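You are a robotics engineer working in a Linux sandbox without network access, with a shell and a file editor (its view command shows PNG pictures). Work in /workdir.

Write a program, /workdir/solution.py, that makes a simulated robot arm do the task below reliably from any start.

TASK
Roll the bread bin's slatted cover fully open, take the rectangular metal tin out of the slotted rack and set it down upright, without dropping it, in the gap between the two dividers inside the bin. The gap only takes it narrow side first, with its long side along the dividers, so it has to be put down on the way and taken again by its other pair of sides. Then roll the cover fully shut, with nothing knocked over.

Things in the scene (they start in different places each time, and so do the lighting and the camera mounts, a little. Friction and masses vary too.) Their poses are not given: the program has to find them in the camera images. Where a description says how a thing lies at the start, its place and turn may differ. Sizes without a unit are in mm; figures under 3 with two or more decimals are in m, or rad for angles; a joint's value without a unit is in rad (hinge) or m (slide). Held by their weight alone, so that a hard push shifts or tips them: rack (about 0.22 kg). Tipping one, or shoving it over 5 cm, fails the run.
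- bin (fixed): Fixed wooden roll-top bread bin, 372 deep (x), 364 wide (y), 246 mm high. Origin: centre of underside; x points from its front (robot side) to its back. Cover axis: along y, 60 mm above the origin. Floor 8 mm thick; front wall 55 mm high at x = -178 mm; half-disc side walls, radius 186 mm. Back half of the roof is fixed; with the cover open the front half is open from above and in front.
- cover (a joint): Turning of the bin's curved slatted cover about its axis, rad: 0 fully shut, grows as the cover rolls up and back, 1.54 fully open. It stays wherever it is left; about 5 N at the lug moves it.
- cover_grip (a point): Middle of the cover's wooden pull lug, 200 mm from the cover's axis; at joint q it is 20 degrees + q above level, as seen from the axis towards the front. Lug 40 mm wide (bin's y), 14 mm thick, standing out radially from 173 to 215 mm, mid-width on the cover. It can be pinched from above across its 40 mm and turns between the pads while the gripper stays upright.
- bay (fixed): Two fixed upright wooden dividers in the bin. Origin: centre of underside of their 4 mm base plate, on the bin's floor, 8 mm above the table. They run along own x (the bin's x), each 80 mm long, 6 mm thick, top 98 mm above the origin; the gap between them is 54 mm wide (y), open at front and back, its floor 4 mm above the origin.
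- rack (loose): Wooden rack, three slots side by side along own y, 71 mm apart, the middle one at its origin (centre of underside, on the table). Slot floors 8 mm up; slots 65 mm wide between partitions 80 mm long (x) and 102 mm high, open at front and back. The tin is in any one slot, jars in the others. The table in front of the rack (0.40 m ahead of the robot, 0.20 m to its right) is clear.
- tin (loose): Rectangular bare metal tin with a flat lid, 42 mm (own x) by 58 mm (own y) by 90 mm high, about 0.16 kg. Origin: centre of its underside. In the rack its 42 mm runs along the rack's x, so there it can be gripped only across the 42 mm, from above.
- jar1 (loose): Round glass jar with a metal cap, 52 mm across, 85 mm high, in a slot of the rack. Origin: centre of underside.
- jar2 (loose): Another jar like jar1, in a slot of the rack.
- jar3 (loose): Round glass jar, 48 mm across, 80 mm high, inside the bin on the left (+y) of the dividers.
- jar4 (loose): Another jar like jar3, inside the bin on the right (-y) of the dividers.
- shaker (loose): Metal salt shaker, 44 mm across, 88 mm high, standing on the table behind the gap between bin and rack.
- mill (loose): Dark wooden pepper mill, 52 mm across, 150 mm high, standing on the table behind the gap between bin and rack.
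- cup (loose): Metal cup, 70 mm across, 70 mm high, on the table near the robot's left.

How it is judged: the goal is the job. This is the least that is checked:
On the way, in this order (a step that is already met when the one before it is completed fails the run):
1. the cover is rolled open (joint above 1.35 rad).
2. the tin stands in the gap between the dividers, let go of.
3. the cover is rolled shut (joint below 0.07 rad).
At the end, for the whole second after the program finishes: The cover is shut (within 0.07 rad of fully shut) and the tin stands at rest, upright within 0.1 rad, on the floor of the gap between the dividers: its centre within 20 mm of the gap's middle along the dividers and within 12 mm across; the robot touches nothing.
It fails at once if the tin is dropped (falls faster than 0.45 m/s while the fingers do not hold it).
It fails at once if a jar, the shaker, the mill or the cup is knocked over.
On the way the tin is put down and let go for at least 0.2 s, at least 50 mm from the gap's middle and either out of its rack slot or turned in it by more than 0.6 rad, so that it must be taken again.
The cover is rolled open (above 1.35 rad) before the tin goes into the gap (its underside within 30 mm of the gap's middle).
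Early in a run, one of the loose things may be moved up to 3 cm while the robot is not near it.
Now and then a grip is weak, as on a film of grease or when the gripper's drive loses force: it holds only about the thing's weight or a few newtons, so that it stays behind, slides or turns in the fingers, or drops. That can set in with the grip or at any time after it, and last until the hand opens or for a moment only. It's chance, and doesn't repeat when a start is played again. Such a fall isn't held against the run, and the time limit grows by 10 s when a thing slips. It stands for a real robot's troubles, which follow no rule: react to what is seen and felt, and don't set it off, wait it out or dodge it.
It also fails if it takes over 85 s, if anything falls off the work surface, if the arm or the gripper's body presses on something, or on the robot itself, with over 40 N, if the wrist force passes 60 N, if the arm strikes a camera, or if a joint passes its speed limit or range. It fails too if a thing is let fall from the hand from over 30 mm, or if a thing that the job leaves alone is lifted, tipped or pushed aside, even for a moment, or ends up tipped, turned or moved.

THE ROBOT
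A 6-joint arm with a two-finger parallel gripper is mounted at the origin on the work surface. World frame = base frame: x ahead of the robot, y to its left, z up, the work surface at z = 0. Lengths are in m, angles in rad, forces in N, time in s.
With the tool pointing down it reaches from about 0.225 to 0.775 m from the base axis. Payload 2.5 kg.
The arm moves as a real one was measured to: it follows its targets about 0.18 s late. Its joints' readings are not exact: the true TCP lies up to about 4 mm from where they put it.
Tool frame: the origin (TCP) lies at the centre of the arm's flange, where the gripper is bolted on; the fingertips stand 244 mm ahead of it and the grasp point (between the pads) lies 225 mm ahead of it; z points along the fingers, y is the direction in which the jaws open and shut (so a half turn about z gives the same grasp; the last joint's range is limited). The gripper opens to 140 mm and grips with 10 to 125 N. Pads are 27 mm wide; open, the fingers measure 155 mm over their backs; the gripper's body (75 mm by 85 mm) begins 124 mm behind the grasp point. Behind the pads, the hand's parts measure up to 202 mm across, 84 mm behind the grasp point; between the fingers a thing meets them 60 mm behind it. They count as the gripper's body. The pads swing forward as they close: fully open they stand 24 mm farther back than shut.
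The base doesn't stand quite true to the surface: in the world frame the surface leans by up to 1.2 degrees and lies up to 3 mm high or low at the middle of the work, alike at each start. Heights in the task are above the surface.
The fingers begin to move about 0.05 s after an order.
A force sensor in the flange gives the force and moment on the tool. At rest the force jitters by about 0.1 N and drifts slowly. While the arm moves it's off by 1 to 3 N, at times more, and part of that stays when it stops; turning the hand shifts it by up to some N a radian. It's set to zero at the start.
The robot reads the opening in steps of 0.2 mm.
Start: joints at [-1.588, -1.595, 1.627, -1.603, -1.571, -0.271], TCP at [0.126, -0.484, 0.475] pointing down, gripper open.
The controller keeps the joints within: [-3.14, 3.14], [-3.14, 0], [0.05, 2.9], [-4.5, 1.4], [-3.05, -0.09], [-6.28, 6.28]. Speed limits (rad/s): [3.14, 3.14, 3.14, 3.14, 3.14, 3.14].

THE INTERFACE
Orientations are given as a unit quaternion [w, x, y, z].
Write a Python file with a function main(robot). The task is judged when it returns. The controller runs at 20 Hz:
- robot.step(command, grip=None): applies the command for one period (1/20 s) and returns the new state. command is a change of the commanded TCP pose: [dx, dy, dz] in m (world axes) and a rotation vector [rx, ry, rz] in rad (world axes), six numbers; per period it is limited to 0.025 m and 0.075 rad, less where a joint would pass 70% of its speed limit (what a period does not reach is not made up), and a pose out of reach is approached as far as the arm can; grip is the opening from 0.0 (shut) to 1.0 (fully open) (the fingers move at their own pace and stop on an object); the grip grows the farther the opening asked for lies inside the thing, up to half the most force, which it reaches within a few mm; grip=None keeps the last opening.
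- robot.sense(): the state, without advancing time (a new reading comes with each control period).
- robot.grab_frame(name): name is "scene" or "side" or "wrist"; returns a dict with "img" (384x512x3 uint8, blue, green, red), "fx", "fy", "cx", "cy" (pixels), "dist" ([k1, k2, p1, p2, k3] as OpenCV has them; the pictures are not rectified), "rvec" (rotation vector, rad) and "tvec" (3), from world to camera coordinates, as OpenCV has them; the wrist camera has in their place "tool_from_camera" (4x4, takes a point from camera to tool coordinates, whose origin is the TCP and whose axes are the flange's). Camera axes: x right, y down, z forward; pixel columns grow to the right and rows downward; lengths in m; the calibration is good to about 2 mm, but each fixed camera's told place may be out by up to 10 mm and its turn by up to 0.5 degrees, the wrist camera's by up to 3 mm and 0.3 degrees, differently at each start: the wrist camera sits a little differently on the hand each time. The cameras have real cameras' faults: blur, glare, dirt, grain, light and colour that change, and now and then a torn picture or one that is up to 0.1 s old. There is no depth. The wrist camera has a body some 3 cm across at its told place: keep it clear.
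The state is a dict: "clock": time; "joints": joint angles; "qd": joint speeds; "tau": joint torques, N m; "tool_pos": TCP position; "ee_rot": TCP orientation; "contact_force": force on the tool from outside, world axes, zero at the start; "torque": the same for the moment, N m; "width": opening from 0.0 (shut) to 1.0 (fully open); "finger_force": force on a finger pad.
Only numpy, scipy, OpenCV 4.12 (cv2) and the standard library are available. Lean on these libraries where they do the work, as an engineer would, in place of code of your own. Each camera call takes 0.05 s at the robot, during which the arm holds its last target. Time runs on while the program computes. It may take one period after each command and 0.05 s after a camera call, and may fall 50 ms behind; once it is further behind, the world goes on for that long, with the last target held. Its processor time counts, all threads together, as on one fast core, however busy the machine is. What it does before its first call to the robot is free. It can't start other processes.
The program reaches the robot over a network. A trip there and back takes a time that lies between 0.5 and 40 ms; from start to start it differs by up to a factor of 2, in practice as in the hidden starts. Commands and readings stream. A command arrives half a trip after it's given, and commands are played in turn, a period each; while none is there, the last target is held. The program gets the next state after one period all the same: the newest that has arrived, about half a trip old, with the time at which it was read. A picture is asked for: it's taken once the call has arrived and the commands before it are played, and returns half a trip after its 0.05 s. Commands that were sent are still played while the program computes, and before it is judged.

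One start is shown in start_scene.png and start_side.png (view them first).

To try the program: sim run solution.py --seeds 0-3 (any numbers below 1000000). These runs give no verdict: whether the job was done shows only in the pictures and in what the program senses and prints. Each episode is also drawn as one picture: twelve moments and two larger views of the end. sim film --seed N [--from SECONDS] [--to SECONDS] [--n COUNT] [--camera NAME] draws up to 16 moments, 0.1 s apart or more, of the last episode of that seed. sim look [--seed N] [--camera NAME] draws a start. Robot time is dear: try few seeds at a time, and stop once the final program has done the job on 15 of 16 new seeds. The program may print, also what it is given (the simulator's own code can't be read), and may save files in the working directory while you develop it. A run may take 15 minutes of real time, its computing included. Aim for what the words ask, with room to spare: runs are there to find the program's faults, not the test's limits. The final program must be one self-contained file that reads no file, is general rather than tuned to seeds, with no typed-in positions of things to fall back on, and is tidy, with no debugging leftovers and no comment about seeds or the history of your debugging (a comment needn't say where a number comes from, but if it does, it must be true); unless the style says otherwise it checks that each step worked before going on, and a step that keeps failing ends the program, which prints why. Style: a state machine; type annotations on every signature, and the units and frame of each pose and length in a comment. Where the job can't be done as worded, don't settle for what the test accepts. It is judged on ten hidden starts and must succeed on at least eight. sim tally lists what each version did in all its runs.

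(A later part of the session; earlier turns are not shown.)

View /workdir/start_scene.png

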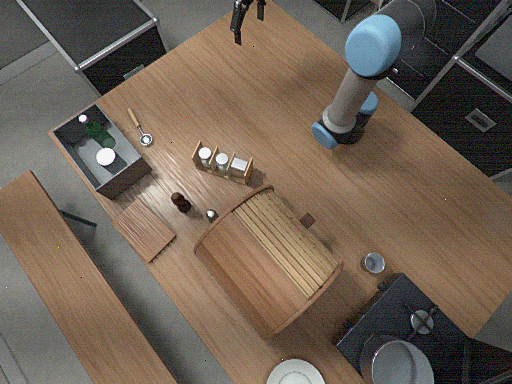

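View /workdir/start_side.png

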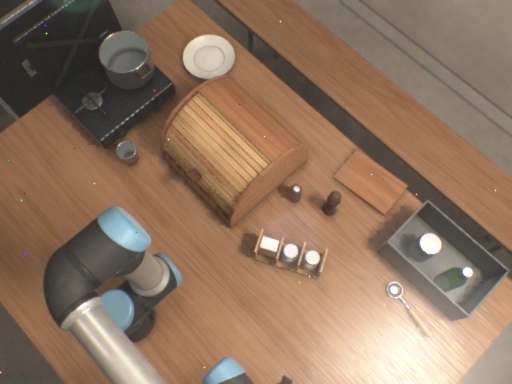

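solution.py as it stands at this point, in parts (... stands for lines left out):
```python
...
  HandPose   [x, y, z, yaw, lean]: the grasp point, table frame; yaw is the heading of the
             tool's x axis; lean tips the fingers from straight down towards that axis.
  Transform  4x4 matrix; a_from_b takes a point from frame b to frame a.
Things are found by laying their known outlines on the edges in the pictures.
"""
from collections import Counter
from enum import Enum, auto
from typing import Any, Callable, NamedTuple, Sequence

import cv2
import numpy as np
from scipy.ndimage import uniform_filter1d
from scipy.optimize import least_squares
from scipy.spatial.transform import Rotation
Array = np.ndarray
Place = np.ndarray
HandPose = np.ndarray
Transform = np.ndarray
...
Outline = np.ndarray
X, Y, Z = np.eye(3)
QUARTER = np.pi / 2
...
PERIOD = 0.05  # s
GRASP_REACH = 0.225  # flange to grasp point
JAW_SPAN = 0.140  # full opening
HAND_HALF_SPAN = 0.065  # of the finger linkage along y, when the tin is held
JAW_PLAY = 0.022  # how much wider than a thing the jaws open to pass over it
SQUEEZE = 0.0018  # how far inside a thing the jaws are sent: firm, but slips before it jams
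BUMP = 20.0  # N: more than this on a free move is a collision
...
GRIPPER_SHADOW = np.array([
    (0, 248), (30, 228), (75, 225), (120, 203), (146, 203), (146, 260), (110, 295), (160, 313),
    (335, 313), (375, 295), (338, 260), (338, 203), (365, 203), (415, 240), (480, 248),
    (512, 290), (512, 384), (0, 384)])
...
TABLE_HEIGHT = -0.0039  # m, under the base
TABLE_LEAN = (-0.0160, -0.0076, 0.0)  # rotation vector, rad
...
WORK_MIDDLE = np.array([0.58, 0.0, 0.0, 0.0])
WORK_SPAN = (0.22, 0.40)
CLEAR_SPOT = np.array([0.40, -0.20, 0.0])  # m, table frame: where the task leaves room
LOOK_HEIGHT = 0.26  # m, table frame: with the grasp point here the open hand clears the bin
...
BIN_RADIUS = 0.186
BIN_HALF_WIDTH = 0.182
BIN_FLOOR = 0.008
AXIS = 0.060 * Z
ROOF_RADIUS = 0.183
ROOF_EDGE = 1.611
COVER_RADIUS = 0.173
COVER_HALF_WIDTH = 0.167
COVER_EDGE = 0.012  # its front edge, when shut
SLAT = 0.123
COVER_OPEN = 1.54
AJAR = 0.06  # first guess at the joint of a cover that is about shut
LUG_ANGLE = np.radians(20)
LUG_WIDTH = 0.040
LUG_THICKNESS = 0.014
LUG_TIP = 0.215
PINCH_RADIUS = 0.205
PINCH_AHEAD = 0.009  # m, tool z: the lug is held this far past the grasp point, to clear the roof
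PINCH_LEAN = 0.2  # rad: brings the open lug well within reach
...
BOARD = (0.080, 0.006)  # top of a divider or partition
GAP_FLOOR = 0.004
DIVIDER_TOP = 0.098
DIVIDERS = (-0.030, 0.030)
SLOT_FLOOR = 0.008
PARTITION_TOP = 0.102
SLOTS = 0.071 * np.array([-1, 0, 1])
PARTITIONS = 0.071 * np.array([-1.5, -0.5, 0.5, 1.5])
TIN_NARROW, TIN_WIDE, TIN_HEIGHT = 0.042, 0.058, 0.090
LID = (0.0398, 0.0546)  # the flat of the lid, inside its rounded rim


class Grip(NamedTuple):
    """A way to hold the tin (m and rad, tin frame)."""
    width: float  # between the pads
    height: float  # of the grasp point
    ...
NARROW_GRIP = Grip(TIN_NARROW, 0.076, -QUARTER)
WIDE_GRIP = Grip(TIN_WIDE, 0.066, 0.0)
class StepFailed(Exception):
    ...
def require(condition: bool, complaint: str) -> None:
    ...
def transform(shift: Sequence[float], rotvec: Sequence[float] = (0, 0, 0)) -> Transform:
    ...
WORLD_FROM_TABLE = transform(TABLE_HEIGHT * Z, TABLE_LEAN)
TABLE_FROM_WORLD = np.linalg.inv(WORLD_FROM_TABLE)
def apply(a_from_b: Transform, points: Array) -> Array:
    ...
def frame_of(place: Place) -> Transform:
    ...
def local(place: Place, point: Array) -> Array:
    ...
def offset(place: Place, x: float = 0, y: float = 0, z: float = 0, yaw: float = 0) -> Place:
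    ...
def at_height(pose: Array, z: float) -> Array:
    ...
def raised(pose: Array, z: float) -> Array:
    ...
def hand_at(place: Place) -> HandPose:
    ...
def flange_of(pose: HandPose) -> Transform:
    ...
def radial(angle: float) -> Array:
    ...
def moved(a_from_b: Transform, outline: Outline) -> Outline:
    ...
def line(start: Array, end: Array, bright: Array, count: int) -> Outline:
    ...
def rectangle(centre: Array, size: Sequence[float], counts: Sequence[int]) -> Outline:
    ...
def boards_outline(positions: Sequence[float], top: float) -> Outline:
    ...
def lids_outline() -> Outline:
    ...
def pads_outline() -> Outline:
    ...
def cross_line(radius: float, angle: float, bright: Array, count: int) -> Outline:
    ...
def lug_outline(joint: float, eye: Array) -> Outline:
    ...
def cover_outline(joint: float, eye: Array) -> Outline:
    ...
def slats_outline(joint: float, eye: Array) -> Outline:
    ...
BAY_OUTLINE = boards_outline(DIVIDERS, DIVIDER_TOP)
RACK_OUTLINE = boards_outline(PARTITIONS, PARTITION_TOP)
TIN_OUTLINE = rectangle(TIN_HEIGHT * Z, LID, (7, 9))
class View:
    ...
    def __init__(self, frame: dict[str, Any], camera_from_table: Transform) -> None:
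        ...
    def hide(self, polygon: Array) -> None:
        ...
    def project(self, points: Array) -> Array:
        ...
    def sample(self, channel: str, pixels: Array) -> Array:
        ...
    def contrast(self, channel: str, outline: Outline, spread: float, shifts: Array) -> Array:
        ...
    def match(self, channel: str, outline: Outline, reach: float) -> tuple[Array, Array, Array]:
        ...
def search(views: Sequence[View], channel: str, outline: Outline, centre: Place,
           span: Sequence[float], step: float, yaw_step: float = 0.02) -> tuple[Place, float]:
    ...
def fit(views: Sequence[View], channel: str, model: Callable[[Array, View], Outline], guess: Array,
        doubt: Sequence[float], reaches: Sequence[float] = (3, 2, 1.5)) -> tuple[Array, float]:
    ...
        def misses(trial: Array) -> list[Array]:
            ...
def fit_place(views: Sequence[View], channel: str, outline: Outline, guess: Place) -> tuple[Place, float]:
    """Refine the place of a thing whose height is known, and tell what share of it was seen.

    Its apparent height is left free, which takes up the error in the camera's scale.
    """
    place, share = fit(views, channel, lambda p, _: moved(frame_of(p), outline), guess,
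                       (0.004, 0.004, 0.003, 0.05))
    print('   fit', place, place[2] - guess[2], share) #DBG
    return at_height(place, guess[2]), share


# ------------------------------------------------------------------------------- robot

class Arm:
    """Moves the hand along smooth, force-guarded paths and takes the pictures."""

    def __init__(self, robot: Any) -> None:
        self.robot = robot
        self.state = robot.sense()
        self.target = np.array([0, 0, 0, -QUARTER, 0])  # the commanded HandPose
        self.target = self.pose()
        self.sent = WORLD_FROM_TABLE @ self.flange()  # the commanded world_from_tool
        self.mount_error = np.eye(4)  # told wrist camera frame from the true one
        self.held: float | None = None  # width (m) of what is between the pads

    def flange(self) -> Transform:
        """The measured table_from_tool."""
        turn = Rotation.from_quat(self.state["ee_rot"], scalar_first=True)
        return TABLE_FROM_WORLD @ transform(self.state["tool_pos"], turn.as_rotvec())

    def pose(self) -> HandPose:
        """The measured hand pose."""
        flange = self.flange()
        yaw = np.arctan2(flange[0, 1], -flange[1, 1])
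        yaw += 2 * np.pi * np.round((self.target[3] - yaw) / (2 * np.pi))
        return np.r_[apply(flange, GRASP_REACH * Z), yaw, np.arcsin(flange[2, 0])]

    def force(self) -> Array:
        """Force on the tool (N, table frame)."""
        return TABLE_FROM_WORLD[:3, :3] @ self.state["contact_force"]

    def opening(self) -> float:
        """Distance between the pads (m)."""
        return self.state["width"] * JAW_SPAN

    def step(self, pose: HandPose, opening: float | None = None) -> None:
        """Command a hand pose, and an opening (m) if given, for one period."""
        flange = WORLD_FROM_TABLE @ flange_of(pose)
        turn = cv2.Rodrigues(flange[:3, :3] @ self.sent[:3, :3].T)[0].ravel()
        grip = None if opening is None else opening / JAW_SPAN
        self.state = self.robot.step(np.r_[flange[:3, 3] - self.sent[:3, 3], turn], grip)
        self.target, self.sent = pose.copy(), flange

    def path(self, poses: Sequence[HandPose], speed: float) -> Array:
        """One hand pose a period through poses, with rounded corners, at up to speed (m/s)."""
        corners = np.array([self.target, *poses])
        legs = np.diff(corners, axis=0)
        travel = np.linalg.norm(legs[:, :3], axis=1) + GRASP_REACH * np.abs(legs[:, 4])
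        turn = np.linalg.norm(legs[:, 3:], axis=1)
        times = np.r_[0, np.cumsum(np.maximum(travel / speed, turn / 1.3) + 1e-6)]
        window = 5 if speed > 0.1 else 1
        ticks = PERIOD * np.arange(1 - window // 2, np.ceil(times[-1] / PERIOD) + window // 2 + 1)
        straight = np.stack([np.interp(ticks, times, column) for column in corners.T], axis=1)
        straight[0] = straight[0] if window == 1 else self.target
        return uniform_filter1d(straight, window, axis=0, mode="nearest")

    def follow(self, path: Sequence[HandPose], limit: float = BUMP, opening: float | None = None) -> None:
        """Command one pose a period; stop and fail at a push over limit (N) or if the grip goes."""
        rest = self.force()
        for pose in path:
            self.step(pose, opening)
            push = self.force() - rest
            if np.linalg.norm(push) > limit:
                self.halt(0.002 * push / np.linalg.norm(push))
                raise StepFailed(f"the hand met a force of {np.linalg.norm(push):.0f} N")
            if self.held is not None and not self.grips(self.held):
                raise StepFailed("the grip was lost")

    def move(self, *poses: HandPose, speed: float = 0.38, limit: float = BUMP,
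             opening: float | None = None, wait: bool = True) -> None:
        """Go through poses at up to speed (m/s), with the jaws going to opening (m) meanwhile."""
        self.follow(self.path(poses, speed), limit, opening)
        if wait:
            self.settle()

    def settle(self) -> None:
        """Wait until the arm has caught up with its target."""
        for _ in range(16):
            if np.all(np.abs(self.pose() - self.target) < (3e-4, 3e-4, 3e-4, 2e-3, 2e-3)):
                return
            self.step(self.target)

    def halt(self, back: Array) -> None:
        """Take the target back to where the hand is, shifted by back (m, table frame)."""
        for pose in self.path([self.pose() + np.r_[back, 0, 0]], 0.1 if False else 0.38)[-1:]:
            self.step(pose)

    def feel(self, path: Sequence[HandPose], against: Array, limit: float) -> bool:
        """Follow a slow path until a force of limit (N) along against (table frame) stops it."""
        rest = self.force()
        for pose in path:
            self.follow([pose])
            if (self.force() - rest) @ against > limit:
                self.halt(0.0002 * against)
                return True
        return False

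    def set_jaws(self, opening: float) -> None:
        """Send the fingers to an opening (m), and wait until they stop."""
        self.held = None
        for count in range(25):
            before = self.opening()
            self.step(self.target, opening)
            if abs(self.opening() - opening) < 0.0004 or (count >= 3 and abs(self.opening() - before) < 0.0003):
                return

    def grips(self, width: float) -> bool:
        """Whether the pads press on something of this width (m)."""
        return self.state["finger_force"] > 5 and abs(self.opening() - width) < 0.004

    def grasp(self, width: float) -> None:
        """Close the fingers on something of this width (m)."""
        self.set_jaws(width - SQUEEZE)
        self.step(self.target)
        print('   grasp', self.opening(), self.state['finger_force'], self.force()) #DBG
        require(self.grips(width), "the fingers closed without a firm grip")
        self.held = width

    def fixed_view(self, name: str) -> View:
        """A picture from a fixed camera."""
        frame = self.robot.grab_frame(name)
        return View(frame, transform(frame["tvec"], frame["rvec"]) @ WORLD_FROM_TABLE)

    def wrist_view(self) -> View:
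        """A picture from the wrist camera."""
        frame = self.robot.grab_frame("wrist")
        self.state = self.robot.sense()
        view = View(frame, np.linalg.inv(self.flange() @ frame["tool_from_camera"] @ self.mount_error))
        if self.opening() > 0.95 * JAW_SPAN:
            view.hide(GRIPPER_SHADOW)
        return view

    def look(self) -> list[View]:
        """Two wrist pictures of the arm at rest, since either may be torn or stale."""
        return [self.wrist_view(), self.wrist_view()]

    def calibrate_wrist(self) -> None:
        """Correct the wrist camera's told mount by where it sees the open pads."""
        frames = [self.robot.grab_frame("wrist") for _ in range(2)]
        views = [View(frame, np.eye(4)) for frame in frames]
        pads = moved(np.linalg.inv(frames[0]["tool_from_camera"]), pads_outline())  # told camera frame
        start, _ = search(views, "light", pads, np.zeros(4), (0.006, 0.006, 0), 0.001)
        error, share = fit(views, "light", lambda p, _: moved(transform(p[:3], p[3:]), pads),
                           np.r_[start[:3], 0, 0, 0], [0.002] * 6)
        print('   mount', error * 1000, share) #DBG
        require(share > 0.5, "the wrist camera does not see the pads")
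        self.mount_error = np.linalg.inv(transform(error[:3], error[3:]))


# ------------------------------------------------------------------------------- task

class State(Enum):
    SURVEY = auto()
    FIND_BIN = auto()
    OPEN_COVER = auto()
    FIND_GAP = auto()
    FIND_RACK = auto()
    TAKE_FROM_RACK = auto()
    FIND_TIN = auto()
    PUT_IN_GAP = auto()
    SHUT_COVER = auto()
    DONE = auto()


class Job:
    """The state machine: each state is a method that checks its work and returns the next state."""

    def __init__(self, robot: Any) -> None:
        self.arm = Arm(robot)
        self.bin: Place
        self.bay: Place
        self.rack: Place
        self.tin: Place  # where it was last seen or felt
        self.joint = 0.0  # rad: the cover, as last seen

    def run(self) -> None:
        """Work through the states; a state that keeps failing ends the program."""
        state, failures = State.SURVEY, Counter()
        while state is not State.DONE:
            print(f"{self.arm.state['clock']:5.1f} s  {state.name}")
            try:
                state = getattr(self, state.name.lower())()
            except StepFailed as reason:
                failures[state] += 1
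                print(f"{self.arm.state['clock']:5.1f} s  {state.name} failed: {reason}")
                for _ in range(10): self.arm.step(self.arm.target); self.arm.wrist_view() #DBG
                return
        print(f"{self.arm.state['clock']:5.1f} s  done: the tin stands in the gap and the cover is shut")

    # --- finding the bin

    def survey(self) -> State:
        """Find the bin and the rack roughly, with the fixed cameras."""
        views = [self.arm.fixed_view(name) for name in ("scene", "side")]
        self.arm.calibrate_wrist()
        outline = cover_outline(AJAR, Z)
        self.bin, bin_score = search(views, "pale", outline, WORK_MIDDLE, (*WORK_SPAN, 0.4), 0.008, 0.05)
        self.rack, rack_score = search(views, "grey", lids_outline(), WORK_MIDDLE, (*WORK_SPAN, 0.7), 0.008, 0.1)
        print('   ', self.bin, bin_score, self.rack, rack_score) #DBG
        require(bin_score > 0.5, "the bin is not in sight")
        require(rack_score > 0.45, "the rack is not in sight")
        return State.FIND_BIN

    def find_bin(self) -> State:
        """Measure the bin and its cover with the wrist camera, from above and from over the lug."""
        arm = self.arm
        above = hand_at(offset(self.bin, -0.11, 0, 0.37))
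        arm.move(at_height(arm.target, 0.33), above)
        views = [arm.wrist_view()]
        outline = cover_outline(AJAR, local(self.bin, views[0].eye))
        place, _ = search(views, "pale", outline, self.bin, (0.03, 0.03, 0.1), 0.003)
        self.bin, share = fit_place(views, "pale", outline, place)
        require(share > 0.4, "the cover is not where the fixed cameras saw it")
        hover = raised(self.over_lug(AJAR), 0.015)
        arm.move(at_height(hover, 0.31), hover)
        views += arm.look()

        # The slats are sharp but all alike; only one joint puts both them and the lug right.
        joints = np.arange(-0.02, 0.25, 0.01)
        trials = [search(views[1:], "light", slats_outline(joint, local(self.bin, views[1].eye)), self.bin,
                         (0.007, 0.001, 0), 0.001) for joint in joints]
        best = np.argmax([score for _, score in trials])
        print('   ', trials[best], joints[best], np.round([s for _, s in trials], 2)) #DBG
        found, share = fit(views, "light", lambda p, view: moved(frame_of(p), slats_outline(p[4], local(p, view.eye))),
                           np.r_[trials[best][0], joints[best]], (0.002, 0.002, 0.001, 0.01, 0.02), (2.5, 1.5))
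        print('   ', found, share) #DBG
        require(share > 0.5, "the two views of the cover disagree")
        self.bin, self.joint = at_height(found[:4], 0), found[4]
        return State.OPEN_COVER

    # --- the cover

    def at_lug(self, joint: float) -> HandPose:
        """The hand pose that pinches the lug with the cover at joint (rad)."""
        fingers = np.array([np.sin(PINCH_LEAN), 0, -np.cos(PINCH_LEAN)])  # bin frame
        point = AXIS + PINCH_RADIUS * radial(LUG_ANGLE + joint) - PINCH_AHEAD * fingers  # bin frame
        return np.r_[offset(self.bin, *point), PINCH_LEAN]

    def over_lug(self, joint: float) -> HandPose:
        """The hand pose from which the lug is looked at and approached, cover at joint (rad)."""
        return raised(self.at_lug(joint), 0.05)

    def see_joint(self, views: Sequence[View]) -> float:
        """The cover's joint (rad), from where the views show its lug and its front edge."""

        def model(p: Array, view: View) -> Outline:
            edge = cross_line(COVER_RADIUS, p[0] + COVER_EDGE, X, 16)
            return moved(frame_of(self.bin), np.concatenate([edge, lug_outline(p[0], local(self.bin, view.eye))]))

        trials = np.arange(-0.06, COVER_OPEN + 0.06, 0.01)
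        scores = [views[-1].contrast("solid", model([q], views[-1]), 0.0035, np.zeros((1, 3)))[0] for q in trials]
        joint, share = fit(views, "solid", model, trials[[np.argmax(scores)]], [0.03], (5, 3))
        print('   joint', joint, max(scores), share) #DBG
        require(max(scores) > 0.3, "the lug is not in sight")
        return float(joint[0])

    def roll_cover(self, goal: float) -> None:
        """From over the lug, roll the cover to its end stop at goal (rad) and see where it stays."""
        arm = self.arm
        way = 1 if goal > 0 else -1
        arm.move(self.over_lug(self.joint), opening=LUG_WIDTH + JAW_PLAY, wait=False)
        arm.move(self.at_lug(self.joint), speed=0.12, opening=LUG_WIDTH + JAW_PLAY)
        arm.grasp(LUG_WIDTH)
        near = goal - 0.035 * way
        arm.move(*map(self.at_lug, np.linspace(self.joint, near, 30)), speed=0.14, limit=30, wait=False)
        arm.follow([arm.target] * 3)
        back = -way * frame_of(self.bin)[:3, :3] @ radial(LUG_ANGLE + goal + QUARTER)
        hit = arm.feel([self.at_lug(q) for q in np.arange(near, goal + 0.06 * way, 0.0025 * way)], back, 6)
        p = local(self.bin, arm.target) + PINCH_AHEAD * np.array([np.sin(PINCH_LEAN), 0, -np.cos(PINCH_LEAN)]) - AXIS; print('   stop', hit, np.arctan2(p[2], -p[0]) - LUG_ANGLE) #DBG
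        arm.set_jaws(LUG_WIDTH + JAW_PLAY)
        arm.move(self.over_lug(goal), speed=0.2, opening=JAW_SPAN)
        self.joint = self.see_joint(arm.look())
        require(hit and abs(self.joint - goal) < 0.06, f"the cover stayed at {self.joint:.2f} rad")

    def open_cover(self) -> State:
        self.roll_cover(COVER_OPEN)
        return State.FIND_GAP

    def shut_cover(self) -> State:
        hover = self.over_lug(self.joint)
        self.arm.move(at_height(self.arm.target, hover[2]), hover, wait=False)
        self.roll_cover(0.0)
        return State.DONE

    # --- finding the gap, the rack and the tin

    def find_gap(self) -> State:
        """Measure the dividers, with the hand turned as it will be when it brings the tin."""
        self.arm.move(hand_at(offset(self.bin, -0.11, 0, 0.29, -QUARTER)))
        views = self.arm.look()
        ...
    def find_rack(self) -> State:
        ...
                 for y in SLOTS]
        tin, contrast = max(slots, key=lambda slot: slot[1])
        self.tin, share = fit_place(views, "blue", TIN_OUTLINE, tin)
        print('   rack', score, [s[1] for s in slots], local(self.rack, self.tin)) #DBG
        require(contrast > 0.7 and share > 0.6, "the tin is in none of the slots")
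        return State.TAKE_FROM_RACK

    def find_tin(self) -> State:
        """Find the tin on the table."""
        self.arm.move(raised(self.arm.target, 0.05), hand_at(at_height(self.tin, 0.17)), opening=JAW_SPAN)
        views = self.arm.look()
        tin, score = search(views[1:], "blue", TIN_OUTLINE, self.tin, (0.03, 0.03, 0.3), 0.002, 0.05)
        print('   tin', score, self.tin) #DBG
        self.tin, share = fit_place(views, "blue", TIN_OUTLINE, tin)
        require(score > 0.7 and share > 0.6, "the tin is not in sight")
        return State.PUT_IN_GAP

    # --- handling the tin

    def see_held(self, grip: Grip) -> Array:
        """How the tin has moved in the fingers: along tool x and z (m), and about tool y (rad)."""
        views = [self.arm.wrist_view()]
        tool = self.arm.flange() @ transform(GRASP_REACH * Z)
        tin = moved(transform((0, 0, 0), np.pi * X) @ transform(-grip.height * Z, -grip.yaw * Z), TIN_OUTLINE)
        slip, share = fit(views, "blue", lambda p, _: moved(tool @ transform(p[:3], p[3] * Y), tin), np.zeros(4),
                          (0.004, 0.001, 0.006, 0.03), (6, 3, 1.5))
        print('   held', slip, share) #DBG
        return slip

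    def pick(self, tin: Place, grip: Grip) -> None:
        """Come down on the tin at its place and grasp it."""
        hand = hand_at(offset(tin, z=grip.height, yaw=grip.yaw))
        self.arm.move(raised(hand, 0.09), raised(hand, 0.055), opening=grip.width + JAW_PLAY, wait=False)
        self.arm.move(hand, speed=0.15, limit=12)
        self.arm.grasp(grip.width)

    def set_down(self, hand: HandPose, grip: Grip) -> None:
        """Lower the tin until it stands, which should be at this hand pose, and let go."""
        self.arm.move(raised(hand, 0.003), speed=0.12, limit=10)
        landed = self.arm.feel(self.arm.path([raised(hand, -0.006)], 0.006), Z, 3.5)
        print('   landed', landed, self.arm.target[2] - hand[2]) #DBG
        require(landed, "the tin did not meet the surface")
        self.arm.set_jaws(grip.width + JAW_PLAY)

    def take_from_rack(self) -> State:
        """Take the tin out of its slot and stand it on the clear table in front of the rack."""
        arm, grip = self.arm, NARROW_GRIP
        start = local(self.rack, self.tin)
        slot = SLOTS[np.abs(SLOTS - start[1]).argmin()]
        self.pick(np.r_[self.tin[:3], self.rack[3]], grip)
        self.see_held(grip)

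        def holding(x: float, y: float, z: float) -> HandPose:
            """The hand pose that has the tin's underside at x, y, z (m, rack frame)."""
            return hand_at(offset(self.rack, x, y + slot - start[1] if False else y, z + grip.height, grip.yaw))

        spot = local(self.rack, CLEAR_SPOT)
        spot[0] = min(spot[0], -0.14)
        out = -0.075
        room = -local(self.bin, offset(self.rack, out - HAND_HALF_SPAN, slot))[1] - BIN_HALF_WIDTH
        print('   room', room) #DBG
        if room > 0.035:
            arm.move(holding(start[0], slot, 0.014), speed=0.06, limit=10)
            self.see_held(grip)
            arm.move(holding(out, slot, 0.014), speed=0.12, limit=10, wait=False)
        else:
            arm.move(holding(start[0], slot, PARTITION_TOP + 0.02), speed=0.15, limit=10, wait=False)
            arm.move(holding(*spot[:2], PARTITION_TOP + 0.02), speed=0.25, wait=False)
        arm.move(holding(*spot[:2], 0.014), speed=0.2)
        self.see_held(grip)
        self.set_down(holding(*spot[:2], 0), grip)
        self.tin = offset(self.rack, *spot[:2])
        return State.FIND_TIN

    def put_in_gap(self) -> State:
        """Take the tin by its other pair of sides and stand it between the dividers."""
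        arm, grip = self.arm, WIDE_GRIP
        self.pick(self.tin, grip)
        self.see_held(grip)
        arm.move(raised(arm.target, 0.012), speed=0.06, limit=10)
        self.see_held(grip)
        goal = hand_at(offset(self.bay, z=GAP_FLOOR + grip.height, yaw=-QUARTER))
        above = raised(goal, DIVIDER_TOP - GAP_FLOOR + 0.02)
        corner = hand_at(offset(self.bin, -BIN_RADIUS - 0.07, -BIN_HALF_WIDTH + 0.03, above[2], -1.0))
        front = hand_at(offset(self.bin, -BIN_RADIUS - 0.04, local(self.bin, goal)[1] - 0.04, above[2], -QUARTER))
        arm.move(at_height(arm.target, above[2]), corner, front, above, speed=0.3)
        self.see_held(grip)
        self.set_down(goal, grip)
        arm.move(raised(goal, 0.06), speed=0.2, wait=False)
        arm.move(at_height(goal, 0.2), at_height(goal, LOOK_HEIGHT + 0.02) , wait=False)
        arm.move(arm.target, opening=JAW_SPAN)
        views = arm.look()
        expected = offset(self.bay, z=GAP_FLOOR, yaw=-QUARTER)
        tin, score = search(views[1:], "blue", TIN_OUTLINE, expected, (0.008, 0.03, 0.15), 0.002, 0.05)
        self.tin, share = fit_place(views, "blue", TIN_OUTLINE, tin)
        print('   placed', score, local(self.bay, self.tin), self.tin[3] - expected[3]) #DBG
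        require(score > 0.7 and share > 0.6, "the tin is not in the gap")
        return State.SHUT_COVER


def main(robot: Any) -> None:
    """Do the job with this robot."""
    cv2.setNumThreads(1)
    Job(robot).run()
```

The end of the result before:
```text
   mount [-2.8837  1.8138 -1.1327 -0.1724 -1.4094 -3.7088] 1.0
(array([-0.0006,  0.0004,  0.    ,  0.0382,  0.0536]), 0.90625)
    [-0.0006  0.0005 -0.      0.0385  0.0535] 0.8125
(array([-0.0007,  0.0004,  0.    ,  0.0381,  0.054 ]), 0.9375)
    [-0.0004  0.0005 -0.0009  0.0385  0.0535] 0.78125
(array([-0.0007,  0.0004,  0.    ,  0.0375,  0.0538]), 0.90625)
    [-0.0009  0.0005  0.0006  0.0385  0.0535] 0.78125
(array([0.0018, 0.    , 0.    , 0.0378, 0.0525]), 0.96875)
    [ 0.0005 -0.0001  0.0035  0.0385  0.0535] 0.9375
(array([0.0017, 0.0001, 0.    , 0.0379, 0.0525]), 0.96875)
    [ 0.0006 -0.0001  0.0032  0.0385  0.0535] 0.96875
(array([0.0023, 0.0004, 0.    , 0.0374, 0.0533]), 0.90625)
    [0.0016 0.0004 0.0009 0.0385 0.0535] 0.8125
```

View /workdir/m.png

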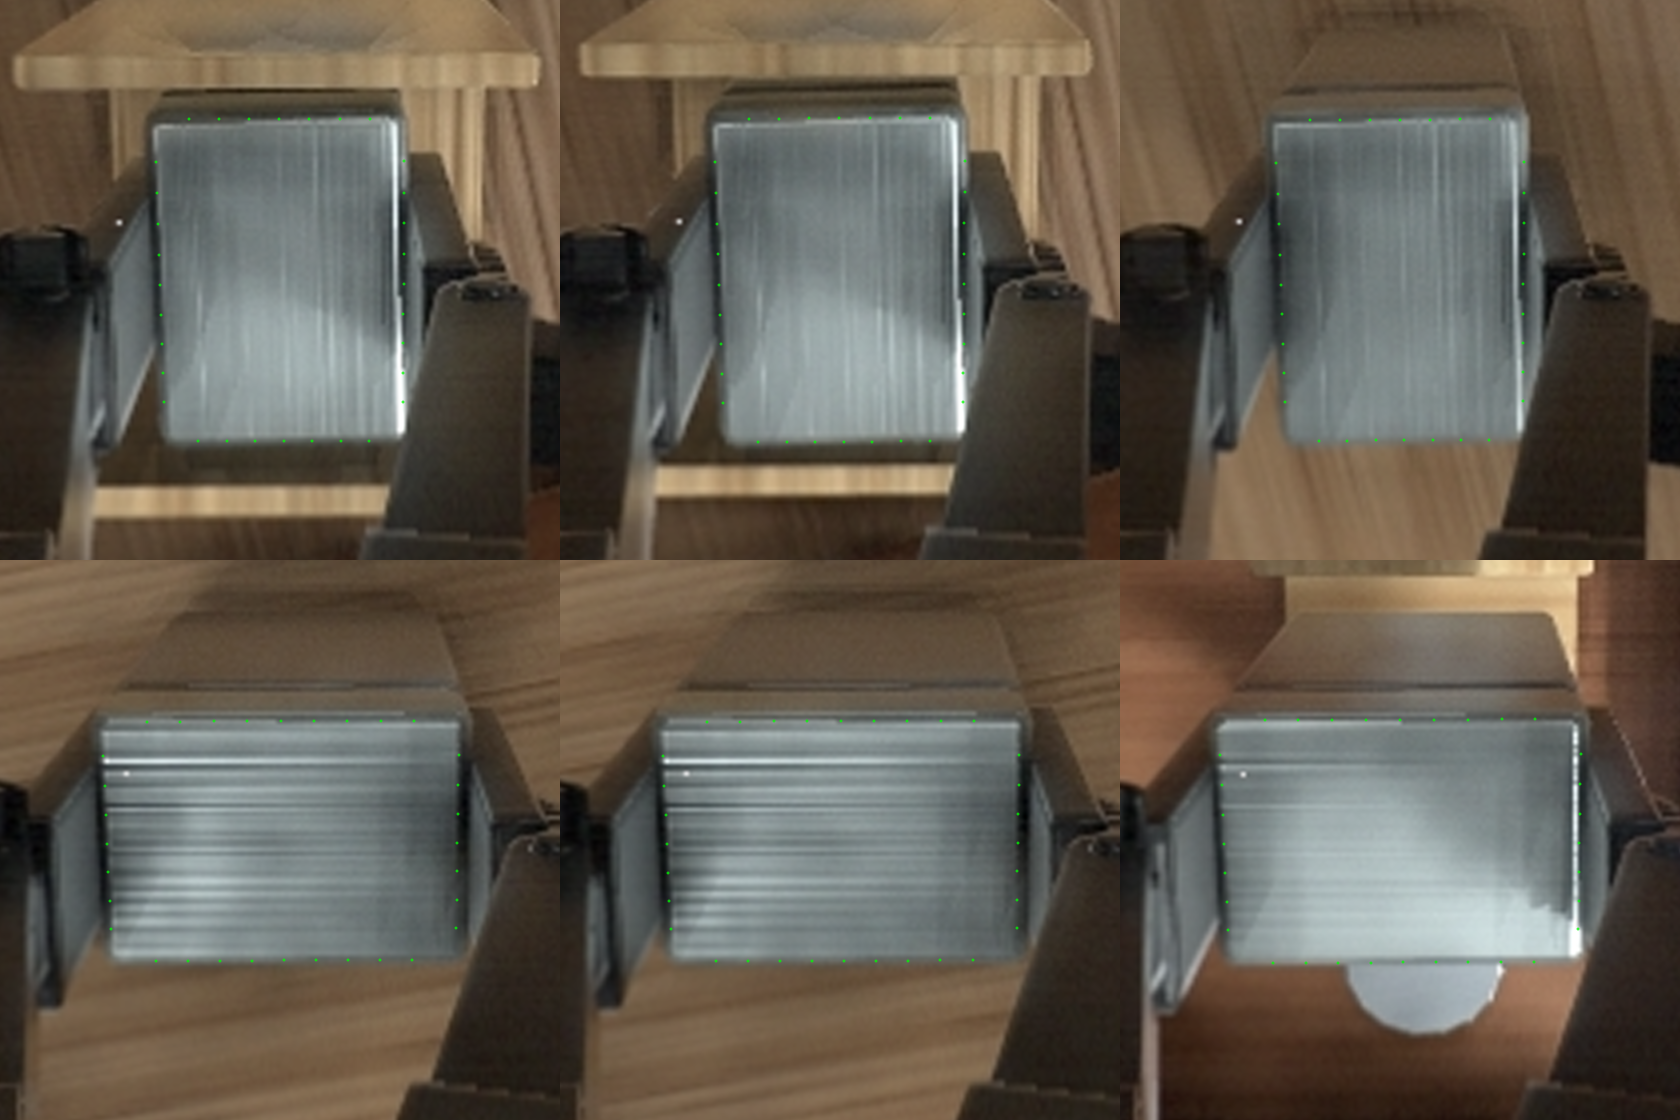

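```bash
cd /workdir; python3 - <<'E'
s=open('solution.py').read()
s=s.replace("LID = (0.0398, 0.0546)","LID = (0.0386, 0.0540)")
# --- arm
a=s.index("    def follow(");b=s.index("    def fixed_view")
s=s[:a]+'''    def follow(self, path: Iterable[HandPose], limit: float = BUMP, opening: float | None = None) -> None:
        """Command one pose a period; stop and fail at a push over limit (N) or if the grip goes."""
        rest = self.force()
        for pose in path:
            self.step(pose, opening)
            push = self.force() - rest
            if np.linalg.norm(push) > limit:
                self.halt(0.002 * push / np.linalg.norm(push))
                raise StepFailed(f"the hand met a force of {np.linalg.norm(push):.0f} N")
            if self.held is not None and self.empty():
                self.held = None
                self.halt(np.zeros(3))
                raise StepFailed("the grip was lost")

    def move(self, *poses: HandPose, speed: float = 0.38, limit: float = BUMP,
             opening: float | None = None, wait: bool = True) -> None:
        """Go through poses at up to speed (m/s), with the jaws going to opening (m) meanwhile."""
        self.follow(self.path(poses, speed), limit, opening)
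        if wait:
            self.follow(self.catch_up(), limit)

    def catch_up(self) -> Iterator[HandPose]:
        """The present target, for as long as the arm is still on its way to it."""
        for _ in range(16):
            if np.all(np.abs(self.pose() - self.target) < (3e-4, 3e-4, 3e-4, 2e-3, 2e-3)):
                return
            yield self.target

    def halt(self, back: Array) -> None:
        """Take the target back to where the hand is, shifted by back (m, table frame)."""
        stop = self.pose() + np.r_[back, 0, 0]
        lead = np.abs(stop - self.target) / (0.013, 0.013, 0.013, 0.05, 0.02)  # periods needed
        for pose in np.linspace(self.target, stop, int(lead.max()) + 2)[1:]:
            self.step(pose)

    def feel(self, path: Iterable[HandPose], against: Array, limit: float) -> bool:
        """Follow a slow path; tell whether a force of limit (N) along against (table frame) stopped it."""
        rest = self.force()
        for pose in path:
            self.follow([pose])
            if (self.force() - rest) @ against > limit:
                self.halt(0.0002 * against)
                return True
        return False

    def set_jaws(self, opening: float) -> None:
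        """Send the fingers to an opening (m), and wait until they stop."""
        self.held = None
        for count in range(25):
            before = self.opening()
            self.step(self.target, opening)
            if abs(self.opening() - opening) < 0.0004 or (count >= 3 and abs(self.opening() - before) < 0.0003):
                return

    def grasp(self, width: float) -> None:
        """Close the fingers on something of this width (m)."""
        self.set_jaws(width - SQUEEZE)
        self.step(self.target)
        print('   grasp', self.opening(), self.state['finger_force'], self.force()) #DBG
        require(self.state["finger_force"] > 5 and abs(self.opening() - width) < 0.004,
                "the fingers closed without a firm grip")
        self.held = width

    def empty(self) -> bool:
        """Whether the fingers have closed past where the held thing was."""
        return self.state["finger_force"] < 2 and self.opening() < self.held - SQUEEZE + 0.0005

'''+s[b:]
s=s.replace("from typing import Any, Callable, NamedTuple, Sequence","from typing import Any, Callable, Iterable, Iterator, NamedTuple, Sequence")
s=s.replace("        straight[0] = straight[0] if window == 1 else self.target\n","")
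s=s.replace("ticks = PERIOD * np.arange(1 - window // 2,","ticks = PERIOD * np.arange(1 - window // 2,")
# --- states
a=s.index("class State(Enum)");b=s.index("    # --- finding the bin")
s=s[:a]+'''class State(Enum):
    """The steps of the job; each is done by the method of Job that has its name."""
    SURVEY = auto()
    FIND_BIN = auto()
    OPEN_COVER = auto()
    FIND_GAP = auto()
    FIND_RACK = auto()
    TAKE_FROM_RACK = auto()
    FIND_TIN = auto()
    PUT_IN_GAP = auto()
    LET_GO = auto()
    SHUT_COVER = auto()
    DONE = auto()


# Where to go on after a state has failed; the other states are simply tried again.
AFTER_FAILURE = {State.TAKE_FROM_RACK: State.LET_GO, State.PUT_IN_GAP: State.LET_GO}
MAX_FAILURES = 4  # of any one state


class Job:
    """The state machine: each state is a method that checks its work and returns the next state."""

    def __init__(self, robot: Any) -> None:
        self.arm = Arm(robot)
        self.bin: Place
        self.bay: Place
        self.rack: Place
        self.tin: Place  # where it was last seen or let go
        self.joint = AJAR  # rad: the cover, as last seen
        self.grip = NARROW_GRIP  # how the tin was last taken
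        self.lid_at = 0.0  # m, tool x: where the lid was seen just after it was taken
        self.way_back: list[HandPose] = []  # leads the held tin to just above a free surface

    def run(self) -> None:
        """Work through the states; a state that keeps failing ends the program."""
        state, failures = State.SURVEY, Counter()
        while state is not State.DONE:
            self.report(state.name)
            try:
                state = getattr(self, state.name.lower())()
            except StepFailed as reason:
                self.report(f"{state.name} failed: {reason}")
                failures[state] += 1
                if failures[state] == MAX_FAILURES:
                    self.report(f"giving up: {state.name} failed {MAX_FAILURES} times")
                    return
                state = AFTER_FAILURE.get(state, state)
        self.report("done: the tin stands in the gap and the cover is shut")

    def report(self, text: str) -> None:
        """Print a line with the robot's time."""
        print(f"{self.arm.state['clock']:5.1f} s  {text}")

'''+s[b:]
a=s.index("    def roll_cover(");b=s.index("    # --- finding the gap")
s=s[:a]+'''    def pull_lug(self, goal: float, way: int) -> bool:
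        """Pinch the lug and lead it to goal (rad); tell whether the end stop was felt.

        way is 1 to open and -1 to shut.  The lug rolls between the pads, so the hand gives
        way to forces across the arc.
        """
        arm = self.arm
        arm.move(self.over_lug(self.joint), opening=LUG_WIDTH + JAW_PLAY, wait=False)
        arm.move(self.at_lug(self.joint), speed=0.12, opening=LUG_WIDTH + JAW_PLAY)
        rest = arm.force()
        arm.grasp(LUG_WIDTH)
        table_from_bin = frame_of(self.bin)[:3, :3]
        give = np.zeros(2)  # m: outwards from the axis, and along the bin's y

        def yielding(joints: Array) -> Iterator[HandPose]:
            for self.joint in joints:
                across = np.array([radial(LUG_ANGLE + self.joint), Y]) @ table_from_bin.T
                push = across @ (arm.force() - rest)
                give[:] = np.clip(give + 2e-5 * (push - np.clip(push, -2, 2)), (-0.003, -0.008), 0.008)
                yield self.at_lug(self.joint) + np.r_[give @ across, 0, 0]

        near = goal - 0.035 * way
        steady = np.linspace(self.joint, near, int(abs(near - self.joint) / 0.03) + 2)
        arm.follow(yielding(uniform_filter1d(np.pad(steady, (2, 6), "edge"), 5, mode="nearest")), limit=35)
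        back = -way * table_from_bin @ radial(LUG_ANGLE + goal + QUARTER)
        hit = arm.feel(yielding(np.arange(near, goal + 0.06 * way, 0.0025 * way)), back, 6)
        print('   stop', hit, self.joint - way * .009, give) #DBG
        return hit

    def roll_cover(self, goal: float, way: int) -> None:
        """Roll the cover to its end stop at goal (rad), let go, and see where it stays."""
        try:
            stopped = self.pull_lug(goal, way)
        finally:
            self.arm.set_jaws(LUG_WIDTH + JAW_PLAY)
            self.arm.move(raised(self.arm.target, 0.055), speed=0.2, opening=JAW_SPAN)
            self.joint = self.see_joint(self.arm.look())
        require(stopped, "the cover's end stop was not felt")
        require(abs(self.joint - goal) < 0.06, f"the cover stayed at {self.joint:.2f} rad")

    def open_cover(self) -> State:
        """Roll the cover fully open."""
        self.roll_cover(COVER_OPEN, 1)
        return State.FIND_GAP

    def shut_cover(self) -> State:
        """Roll the cover fully shut."""
        hover = self.over_lug(self.joint)
        self.arm.move(at_height(self.arm.target, hover[2]), hover, wait=False)
        self.roll_cover(0.0, -1)
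        return State.DONE

'''+s[b:]
a=s.index("    def find_tin(");b=s.index("def main(")
s=s[:a]+'''    def find_tin(self) -> State:
        """Rise from the tin, see where it stands, and choose what is to be done with it."""
        arm = self.arm
        in_bin = np.all(np.abs(local(self.bin, self.tin)[:2]) < BIN_RADIUS + 0.03)
        in_rack = np.all(np.abs(local(self.rack, self.tin)[:2]) < (0.08, 0.14))
        in_front = abs(local(self.bin, self.tin)[1]) < BIN_HALF_WIDTH + 0.08
        height = LOOK_HEIGHT + 0.02 if in_bin or in_rack or in_front else 0.18
        above = hand_at(offset(at_height(self.tin, height), yaw=NARROW_GRIP.yaw if in_rack else WIDE_GRIP.yaw))
        arm.move(at_height(arm.target, max(arm.target[2], height - 0.04)), wait=False)
        arm.move(above, opening=JAW_SPAN)
        if in_rack:
            return State.FIND_RACK
        views = arm.look()
        tin, score = search(views[1:], "blue", TIN_OUTLINE, self.tin, (0.02, 0.02, 0.2), 0.002, 0.05)
        if score < 0.9:
            tin, score = search(views[1:], "blue", TIN_OUTLINE, self.tin, (0.12, 0.12, QUARTER), 0.003, 0.1)
        print('   tin', score, self.tin) #DBG
        tin, share = fit_place(views, "blue", TIN_OUTLINE, tin)
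        require(score > 0.75 and share > 0.65, "no upright tin is in sight")
        self.tin = tin
        print('   in bay', local(self.bay, tin)) #DBG
        if np.all(np.abs(local(self.bay, tin)[:2]) < (0.012, 0.008)):
            return State.SHUT_COVER
        return State.PUT_IN_GAP

    # --- handling the tin

    def see_lid(self) -> tuple[float, float]:
        """Where the held tin's lid seems to be along tool x (m), and how far it has sunk (m).

        The camera sees the lid at a slant, so the first changes whether the tin turns or sinks.
        """
        views = [self.arm.wrist_view()]
        held = offset(self.arm.pose()[:4], z=-self.grip.height, yaw=-self.grip.yaw)
        lid = moved(transform((0, 0, 0), -self.grip.yaw * Z), TIN_OUTLINE)
        held = offset(self.arm.pose()[:4], z=-self.grip.height)
        seen, score = search(views, "blue", lid, held, (0.024, 0, 0), 0.0015)
        deep, _ = fit(views, "blue", lambda p, _: moved(frame_of(p), lid), seen, (0.01, 0.001, 0.02, 0.01), (6, 4, 2))
        flat, share = fit(views, "blue", lambda p, _: moved(frame_of(p), lid), seen, (0.004, 0.001, 1e-4, 0.01))
        print('   lid', local(held, flat), local(held, deep), score, share) #DBG
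        return (local(held, flat)[0] if score > 0.4 else np.inf), held[2] - deep[2]

    def slipped(self) -> bool:
        """Whether the tin has moved in the fingers; a second picture must confirm it."""
        return all(abs(self.see_lid()[0] - self.lid_at) > 0.0015 for _ in range(2))

    def pick(self, grip: Grip) -> None:
        """Come down on the tin and grasp it."""
        self.grip, self.way_back = grip, []
        hand = hand_at(offset(self.tin, z=grip.height, yaw=grip.yaw))
        self.arm.move(at_height(hand, max(self.arm.target[2] - 0.05, hand[2] + 0.09)), raised(hand, 0.055),
                      opening=grip.width + JAW_PLAY, wait=False)
        self.arm.move(hand, speed=0.15, limit=12)
        self.arm.grasp(grip.width)
        self.lid_at = float(np.median([self.see_lid()[0] for _ in range(3)]))
        require(abs(self.lid_at) < 0.006, "the tin does not sit squarely in the fingers")

    def carry(self, *poses: HandPose, speed: float, limit: float = BUMP) -> None:
        """Carry the tin through poses at up to speed (m/s), and check that it has kept its seat."""
        self.arm.move(*poses, speed=speed, limit=limit)
        require(not self.slipped(), "the tin has slipped in the fingers")

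    def release(self) -> None:
        """Open the fingers, noting where the tin is left."""
        self.tin = offset(at_height(self.arm.target[:4], 0), yaw=-self.grip.yaw)
        self.arm.set_jaws(self.grip.width + JAW_PLAY)

    def set_down(self, hand: HandPose, doubt: float = 0.005) -> None:
        """Lower the tin until it stands, which should be within doubt (m) of this hand pose."""
        self.arm.move(raised(hand, doubt), speed=0.12, limit=10)
        landed = self.arm.feel(self.arm.path([raised(hand, -doubt)], 0.008), Z, 3.5)
        print('   landed', landed, self.arm.target[2] - hand[2]) #DBG
        self.way_back = []
        require(landed, "the tin was not felt to land")
        self.release()

    def take_from_rack(self) -> State:
        """Take the tin out of its slot and stand it on the clear table in front of the rack.

        It leaves by the slot's open front, so that it is never far above the table, unless
        the bin is in the way of that.
        """
        self.tin[3] = self.rack[3]
        self.pick(NARROW_GRIP)

        def holding(x: float, y: float, z: float) -> HandPose:
            """The hand pose that has the tin's underside at x, y, z (m, rack frame)."""
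            return hand_at(offset(self.rack, x, y + self.lid_at, z + self.grip.height, self.grip.yaw))

        x, y, _ = local(self.rack, self.tin)
        slot, outside, low, high = SLOTS[np.abs(SLOTS - y).argmin()], -0.075, 0.018, PARTITION_TOP + 0.02
        spot = np.minimum(local(self.rack, CLEAR_SPOT)[:2], (-0.14, np.inf))
        room = -local(self.bin, offset(self.rack, outside - HAND_HALF_SPAN, slot))[1] - BIN_HALF_WIDTH
        print('   room', room) #DBG
        self.carry(holding(x, slot, low), speed=0.06, limit=10)
        if room > 0.035:
            self.arm.move(holding(outside, slot, low), speed=0.12, limit=10, wait=False)
        else:
            self.way_back = [holding(x, slot, low)]
            self.arm.move(holding(x, slot, high), speed=0.15, limit=10, wait=False)
            self.way_back = [holding(*spot, high), holding(*spot, 0.04)]
            self.arm.move(*self.way_back, speed=0.25, wait=False)
            self.way_back = []
        self.carry(holding(*spot, low), speed=0.2)
        self.set_down(holding(*spot, 0))
        return State.FIND_TIN

    def put_in_gap(self) -> State:
        """Take the tin by its other pair of sides and stand it between the dividers.

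        It travels low over the table as far as the bin, and enters along the dividers.
        """
        self.pick(WIDE_GRIP)
        gap = hand_at(offset(self.bay, 0, self.lid_at, GAP_FLOOR + self.grip.height, -QUARTER))
        low, high = self.grip.height + 0.02, gap[2] + DIVIDER_TOP + 0.015
        corner = hand_at(offset(self.bin, -BIN_RADIUS - 0.075, -0.14, low, -QUARTER))
        front = hand_at(offset(self.bin, -BIN_RADIUS - 0.03, local(self.bin, gap)[1], high, -QUARTER))
        self.carry(at_height(self.arm.target, low), speed=0.08, limit=10)
        self.carry(corner, speed=0.25)
        self.way_back = [front, at_height(corner, high), corner]
        self.arm.move(at_height((corner + front) / 2, high), front, at_height(gap, high), speed=0.3)
        self.way_back.insert(0, at_height(gap, high))
        if self.slipped():
            self.set_down(raised(gap, max(self.see_lid()[1], 0)), 0.012)
        else:
            self.set_down(gap)
        self.tin[2] = self.bay[2] + GAP_FLOOR
        return State.FIND_TIN

    def let_go(self) -> State:
        """After a mishap: stand the tin on a free surface if it is still held, and open the hand."""
        arm = self.arm
        if arm.held is not None:
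            if self.way_back:
                arm.move(*self.way_back, speed=0.2)
                self.way_back = []
            arm.feel(arm.path([at_height(arm.target, self.grip.height - 0.003)], 0.012), Z, 3.5)
        self.release()
        return State.FIND_TIN


'''+s[b:]
s=s.replace("        held = offset(self.arm.pose()[:4], z=-self.grip.height, yaw=-self.grip.yaw)\n","")
open('solution.py','w').write(s)
E
cat solution.py rec.py > dev.py; sim run dev.py --seeds 1,3
```

```text
seed 1: ran (44.86 s, 0.62 s of it while the program computed)
  peaks (forces smoothed over 0.04 s; joint_speed as a share of its limit): {'wrist_N': 22.27, 'joint_speed': 0.53}
  printed:
      0.0 s  SURVEY
       mount [-2.9922  1.8019 -1.1368 -0.0361 -1.0546 -4.1682] 1.0
        [0.676 0.12  0.    0.1  ] 0.7804019451141357 [ 0.588 -0.248  0.    -0.2  ] 0.7686729431152344
      0.0 s  FIND_BIN
       fit [ 0.6743  0.1228 -0.0001  0.1157] -0.0001300781065985233 0.6515151515151515
        (array([0.6802, 0.1245, 0.    , 0.1157]), 0.7878312468528748) 0.11 [0.63 0.64 0.61 0.63 0.63 0.64 0.65 0.63 0.63 0.33 0.27 0.21 0.64 0.79 0.77 0.71 0.69 0.66 0.56 0.57 0.56 0.28 0.32 0.34 0.33 0.37 0.43]
        [0.6786 0.1241 0.0011 0.1171 0.1164] 0.9117647058823529
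      5.0 s  OPEN_COVER
       grasp 0.039 22.706471979618073 [-2.2663  8.9311  3.2798]
       stop True 1.550999999999999 [-0.0028 -0.0011]
       joint [1.5157] 0.5064837 0.22727272727272727
     11.8 s  FIND_GAP
       fit [0.5876 0.1077 0.0076 0.1084] -0.0003514206147815094 1.0
       bay 0.9720537662506104 [-0.0923 -0.0057  0.008 ]
     13.8 s  FIND_RACK
       fit [ 0.5838 -0.2453 -0.0019 -0.2173] -0.0019082535279824253 0.9625
       fit [ 0.5984 -0.1791  0.014  -0.1945] 0.006040314213926111 1.0
       rack 0.9293093681335449 [0.5606582164764404, 0.6450879573822021, 0.9983929395675659] [-0.0001  0.0678  0.008 ]
     15.5 s  TAKE_FROM_RACK
       grasp 0.04134 28.59133791178465 [-2.0351  0.2506  2.6613]
       lid [-0.0033 -0.0006 -0.    ] [-0.0036 -0.0005 -0.0008] 0.8543334007263184 0.9375
       lid [-0.0032 -0.0006 -0.    ] [-0.0037 -0.0005 -0.0013] 0.8557493686676025 0.96875
       lid [-0.0032 -0.0005 -0.    ] [-0.0036 -0.0005 -0.0012] 0.8558833599090576 0.96875
       room 0.06081468588346903
       lid [-0.0035 -0.0006  0.    ] [-0.0034 -0.0005  0.0002] 0.8506870269775391 0.84375
       lid [-0.0035 -0.0007 -0.    ] [-0.0037 -0.0006 -0.0006] 0.6582229733467102 0.8125
       landed True 0.0002629433279053156
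     22.1 s  FIND_TIN
       tin 0.9994974136352539 [ 0.3993 -0.2031  0.     -0.2173]
       fit [ 0.3999 -0.1999 -0.0004 -0.1947] -0.0004411531452601941 1.0
       in bay [-0.2224 -0.2836 -0.008 ]
     24.4 s  PUT_IN_GAP
       grasp 0.05733 30.40617909980938 [3.441  6.2761 4.5378]
       lid [ 0.0009  0.0002 -0.    ] [-0.0016  0.0002 -0.0051] 0.7734988331794739 0.5
       lid [ 0.0009 -0.0001 -0.    ] [-0.0016  0.0002 -0.0052] 0.7699154615402222 0.5
       lid [ 0.0009 -0.0001 -0.    ] [-0.0017  0.0003 -0.0053] 0.7753190994262695 0.5
       lid [ 0.0004 -0.0003 -0.0002] [-0.0016  0.0002 -0.0051] 0.8376480340957642 0.5625
       lid [ 0.0005 -0.0004 -0.0005] [-0.0007 -0.0003 -0.004 ] 0.8949856758117676 0.84375
       lid [ 0.0009 -0.0005 -0.0001] [ 0.0001 -0.0003 -0.0022] 0.8088876008987427 0.75
       landed True 0.0008915990422077302
     32.9 s  FIND_TIN
       tin 0.9936659932136536 [ 0.5874  0.1086  0.012  -1.4537]
       fit [ 0.5879  0.1079  0.015  -1.4518] 0.002990045153210512 1.0
       in bay [0.0004 0.0001 0.004 ]
     34.4 s  SHUT_COVER
       grasp 0.039 20.35158097743988 [-1.254   0.0912  3.8127]
       stop True -0.04350000000000007 [0.0077 0.0002]
       joint [-0.0553] 0.7101801 0.5454545454545454
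     43.5 s  done: the tin stands in the gap and the cover is shut
    data/r008_383501.pkl
seed 3: ran (55.0 s, 0.72 s of it while the program computed)
  peaks (forces smoothed over 0.04 s; joint_speed as a share of its limit): {'wrist_N': 38.05, 'joint_speed': 0.56}
  printed:
      0.0 s  SURVEY
       mount [-0.6868  0.7088 -2.7436  0.0288 -1.363  -2.5215] 1.0
        [0.62  0.128 0.    0.   ] 0.6333223581314087 [ 0.468 -0.248  0.    -0.3  ] 0.9120817184448242
      0.0 s  FIND_BIN
       fit [0.5978 0.1336 0.0008 0.0385] 0.0007986934948878709 0.5454545454545454
        (array([0.5978, 0.1346, 0.    , 0.0385]), 0.4888902008533478) 0.22 [0.39 0.39 0.4  0.4  0.13 0.11 0.11 0.12 0.27 0.27 0.28 0.31 0.33 0.35 0.35 0.31 0.26 0.22 0.21 0.23 0.22 0.25 0.4  0.49 0.49 0.46 0.36]
        [0.5981 0.1339 0.0012 0.029  0.2132] 0.6323529411764706
      5.0 s  OPEN_COVER
       grasp 0.039 23.475278913974762 [-4.9018  0.9846  3.3296]
       stop True 1.5384999999999993 [-0.003  -0.0015]
       joint [1.5061] 0.7240831 0.3409090909090909
     11.4 s  FIND_GAP
       fit [0.5032 0.1269 0.0047 0.0284] -0.003294635364452443 1.0
       bay 0.9951615333557129 [-0.095  -0.0042  0.008 ]
     13.4 s  FIND_RACK
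       fit [ 0.4636 -0.2496 -0.003  -0.2517] -0.002962609751889578 0.9625
       fit [ 0.4455 -0.3179  0.0098 -0.2605] 0.0018419442491850457 1.0
       rack 0.930621325969696 [0.9979405403137207, 0.6371073722839355, 0.4762893319129944] [-0.0006 -0.0706  0.008 ]
     15.2 s  TAKE_FROM_RACK
       grasp 0.041145 26.244720687973313 [-0.0605 -0.2683  2.0945]
       lid [ 0.0007  0.0004 -0.0001] [-0.0004  0.0001 -0.0038] 0.9238335490226746 0.65625
       lid [ 0.0007  0.0003 -0.0001] [-0.0004  0.0001 -0.0038] 0.9248934984207153 0.6875
       lid [ 0.0007  0.0006 -0.0001] [-0.0004  0.0001 -0.0041] 0.9245730042457581 0.71875
       room 0.2268778021769195
       lid [ 0.0007  0.0006 -0.    ] [-0.0004  0.0001 -0.0036] 0.9230005741119385 0.71875
       lid [ 0.0015  0.0011 -0.    ] [-0.0004  0.0003 -0.0067] 0.8185395002365112 0.65625
       landed True 0.0029131750946050777
     21.5 s  FIND_TIN
       tin 0.9997540712356567 [ 0.3362 -0.1828  0.     -0.2517]
       fit [ 0.3354 -0.1829 -0.0056 -0.2536] -0.005597458977374627 1.0
       in bay [-0.1767 -0.3048 -0.008 ]
     23.8 s  PUT_IN_GAP
       grasp 0.05733 30.199150443077087 [-1.9437  0.6749  3.5103]
       lid [0.0026 0.0007 0.    ] [-0.0009  0.0001 -0.0071] 0.5084356665611267 0.625
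       lid [0.0026 0.0007 0.    ] [-0.0009  0.0001 -0.007 ] 0.5099918842315674 0.625
       lid [0.0026 0.0007 0.    ] [-0.0009  0.0001 -0.007 ] 0.5096102356910706 0.625
       lid [0.0025 0.0007 0.    ] [-0.0009  0.0001 -0.0073] 0.49592098593711853 0.65625
       lid [ 0.0013  0.0004 -0.0003] [-0.0003  0.0003 -0.0045] 0.8275451064109802 0.75
       lid [ 0.001   0.0004 -0.0001] [-0.0005  0.0003 -0.004 ] 0.9070013761520386 0.59375
       lid [ 0.001   0.0004 -0.0001] [-0.0005  0.0003 -0.004 ] 0.9076783657073975 0.59375
       lid [ 0.001   0.0004 -0.0001] [-0.0005  0.0003 -0.004 ] 0.9086228013038635 0.59375
       landed True -0.003276173579247546
     33.7 s  FIND_TIN
       tin 0.9996756315231323 [ 0.503   0.1295  0.012  -1.5418]
       fit [ 0.5042  0.1283  0.0163 -1.5452] 0.004263278949604172 1.0
       in bay [0.001  0.0013 0.004 ]
     35.2 s  SHUT_COVER
       grasp 0.039 20.275765657424927 [ -5.761  -10.1011   3.2557]
       stop True -0.04100000000000007 [0.008 0.   ]
       joint [0.517] 0.35598925 0.38636363636363635
     44.2 s  SHUT_COVER failed: the cover stayed at 0.52 rad
     44.2 s  SHUT_COVER
       grasp 0.03822 0.0 [-2.1652 -0.5483 -1.0769]
       joint [0.3526] 0.4012431 0.25
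     47.6 s  SHUT_COVER failed: the fingers closed without a firm grip
     47.6 s  SHUT_COVER
       grasp 0.03822 0.0 [-1.4603 -0.8717 -0.6654]
       joint [0.353] 0.48136568 0.3409090909090909
     50.6 s  SHUT_COVER failed: the fingers closed without a firm grip
     50.6 s  SHUT_COVER
       grasp 0.03822 0.0 [-2.0426  0.2624 -1.0211]
       joint [0.3568] 0.4873783 0.22727272727272727
     53.6 s  SHUT_COVER failed: the fingers closed without a firm grip
     53.6 s  giving up: SHUT_COVER failed 4 times
    data/r009_420291.pkl
seed 1 drawn, picture: /workdir/pics/film_12_1.png
seed 3 drawn, picture: /workdir/pics/film_12_3.png
2 run
```

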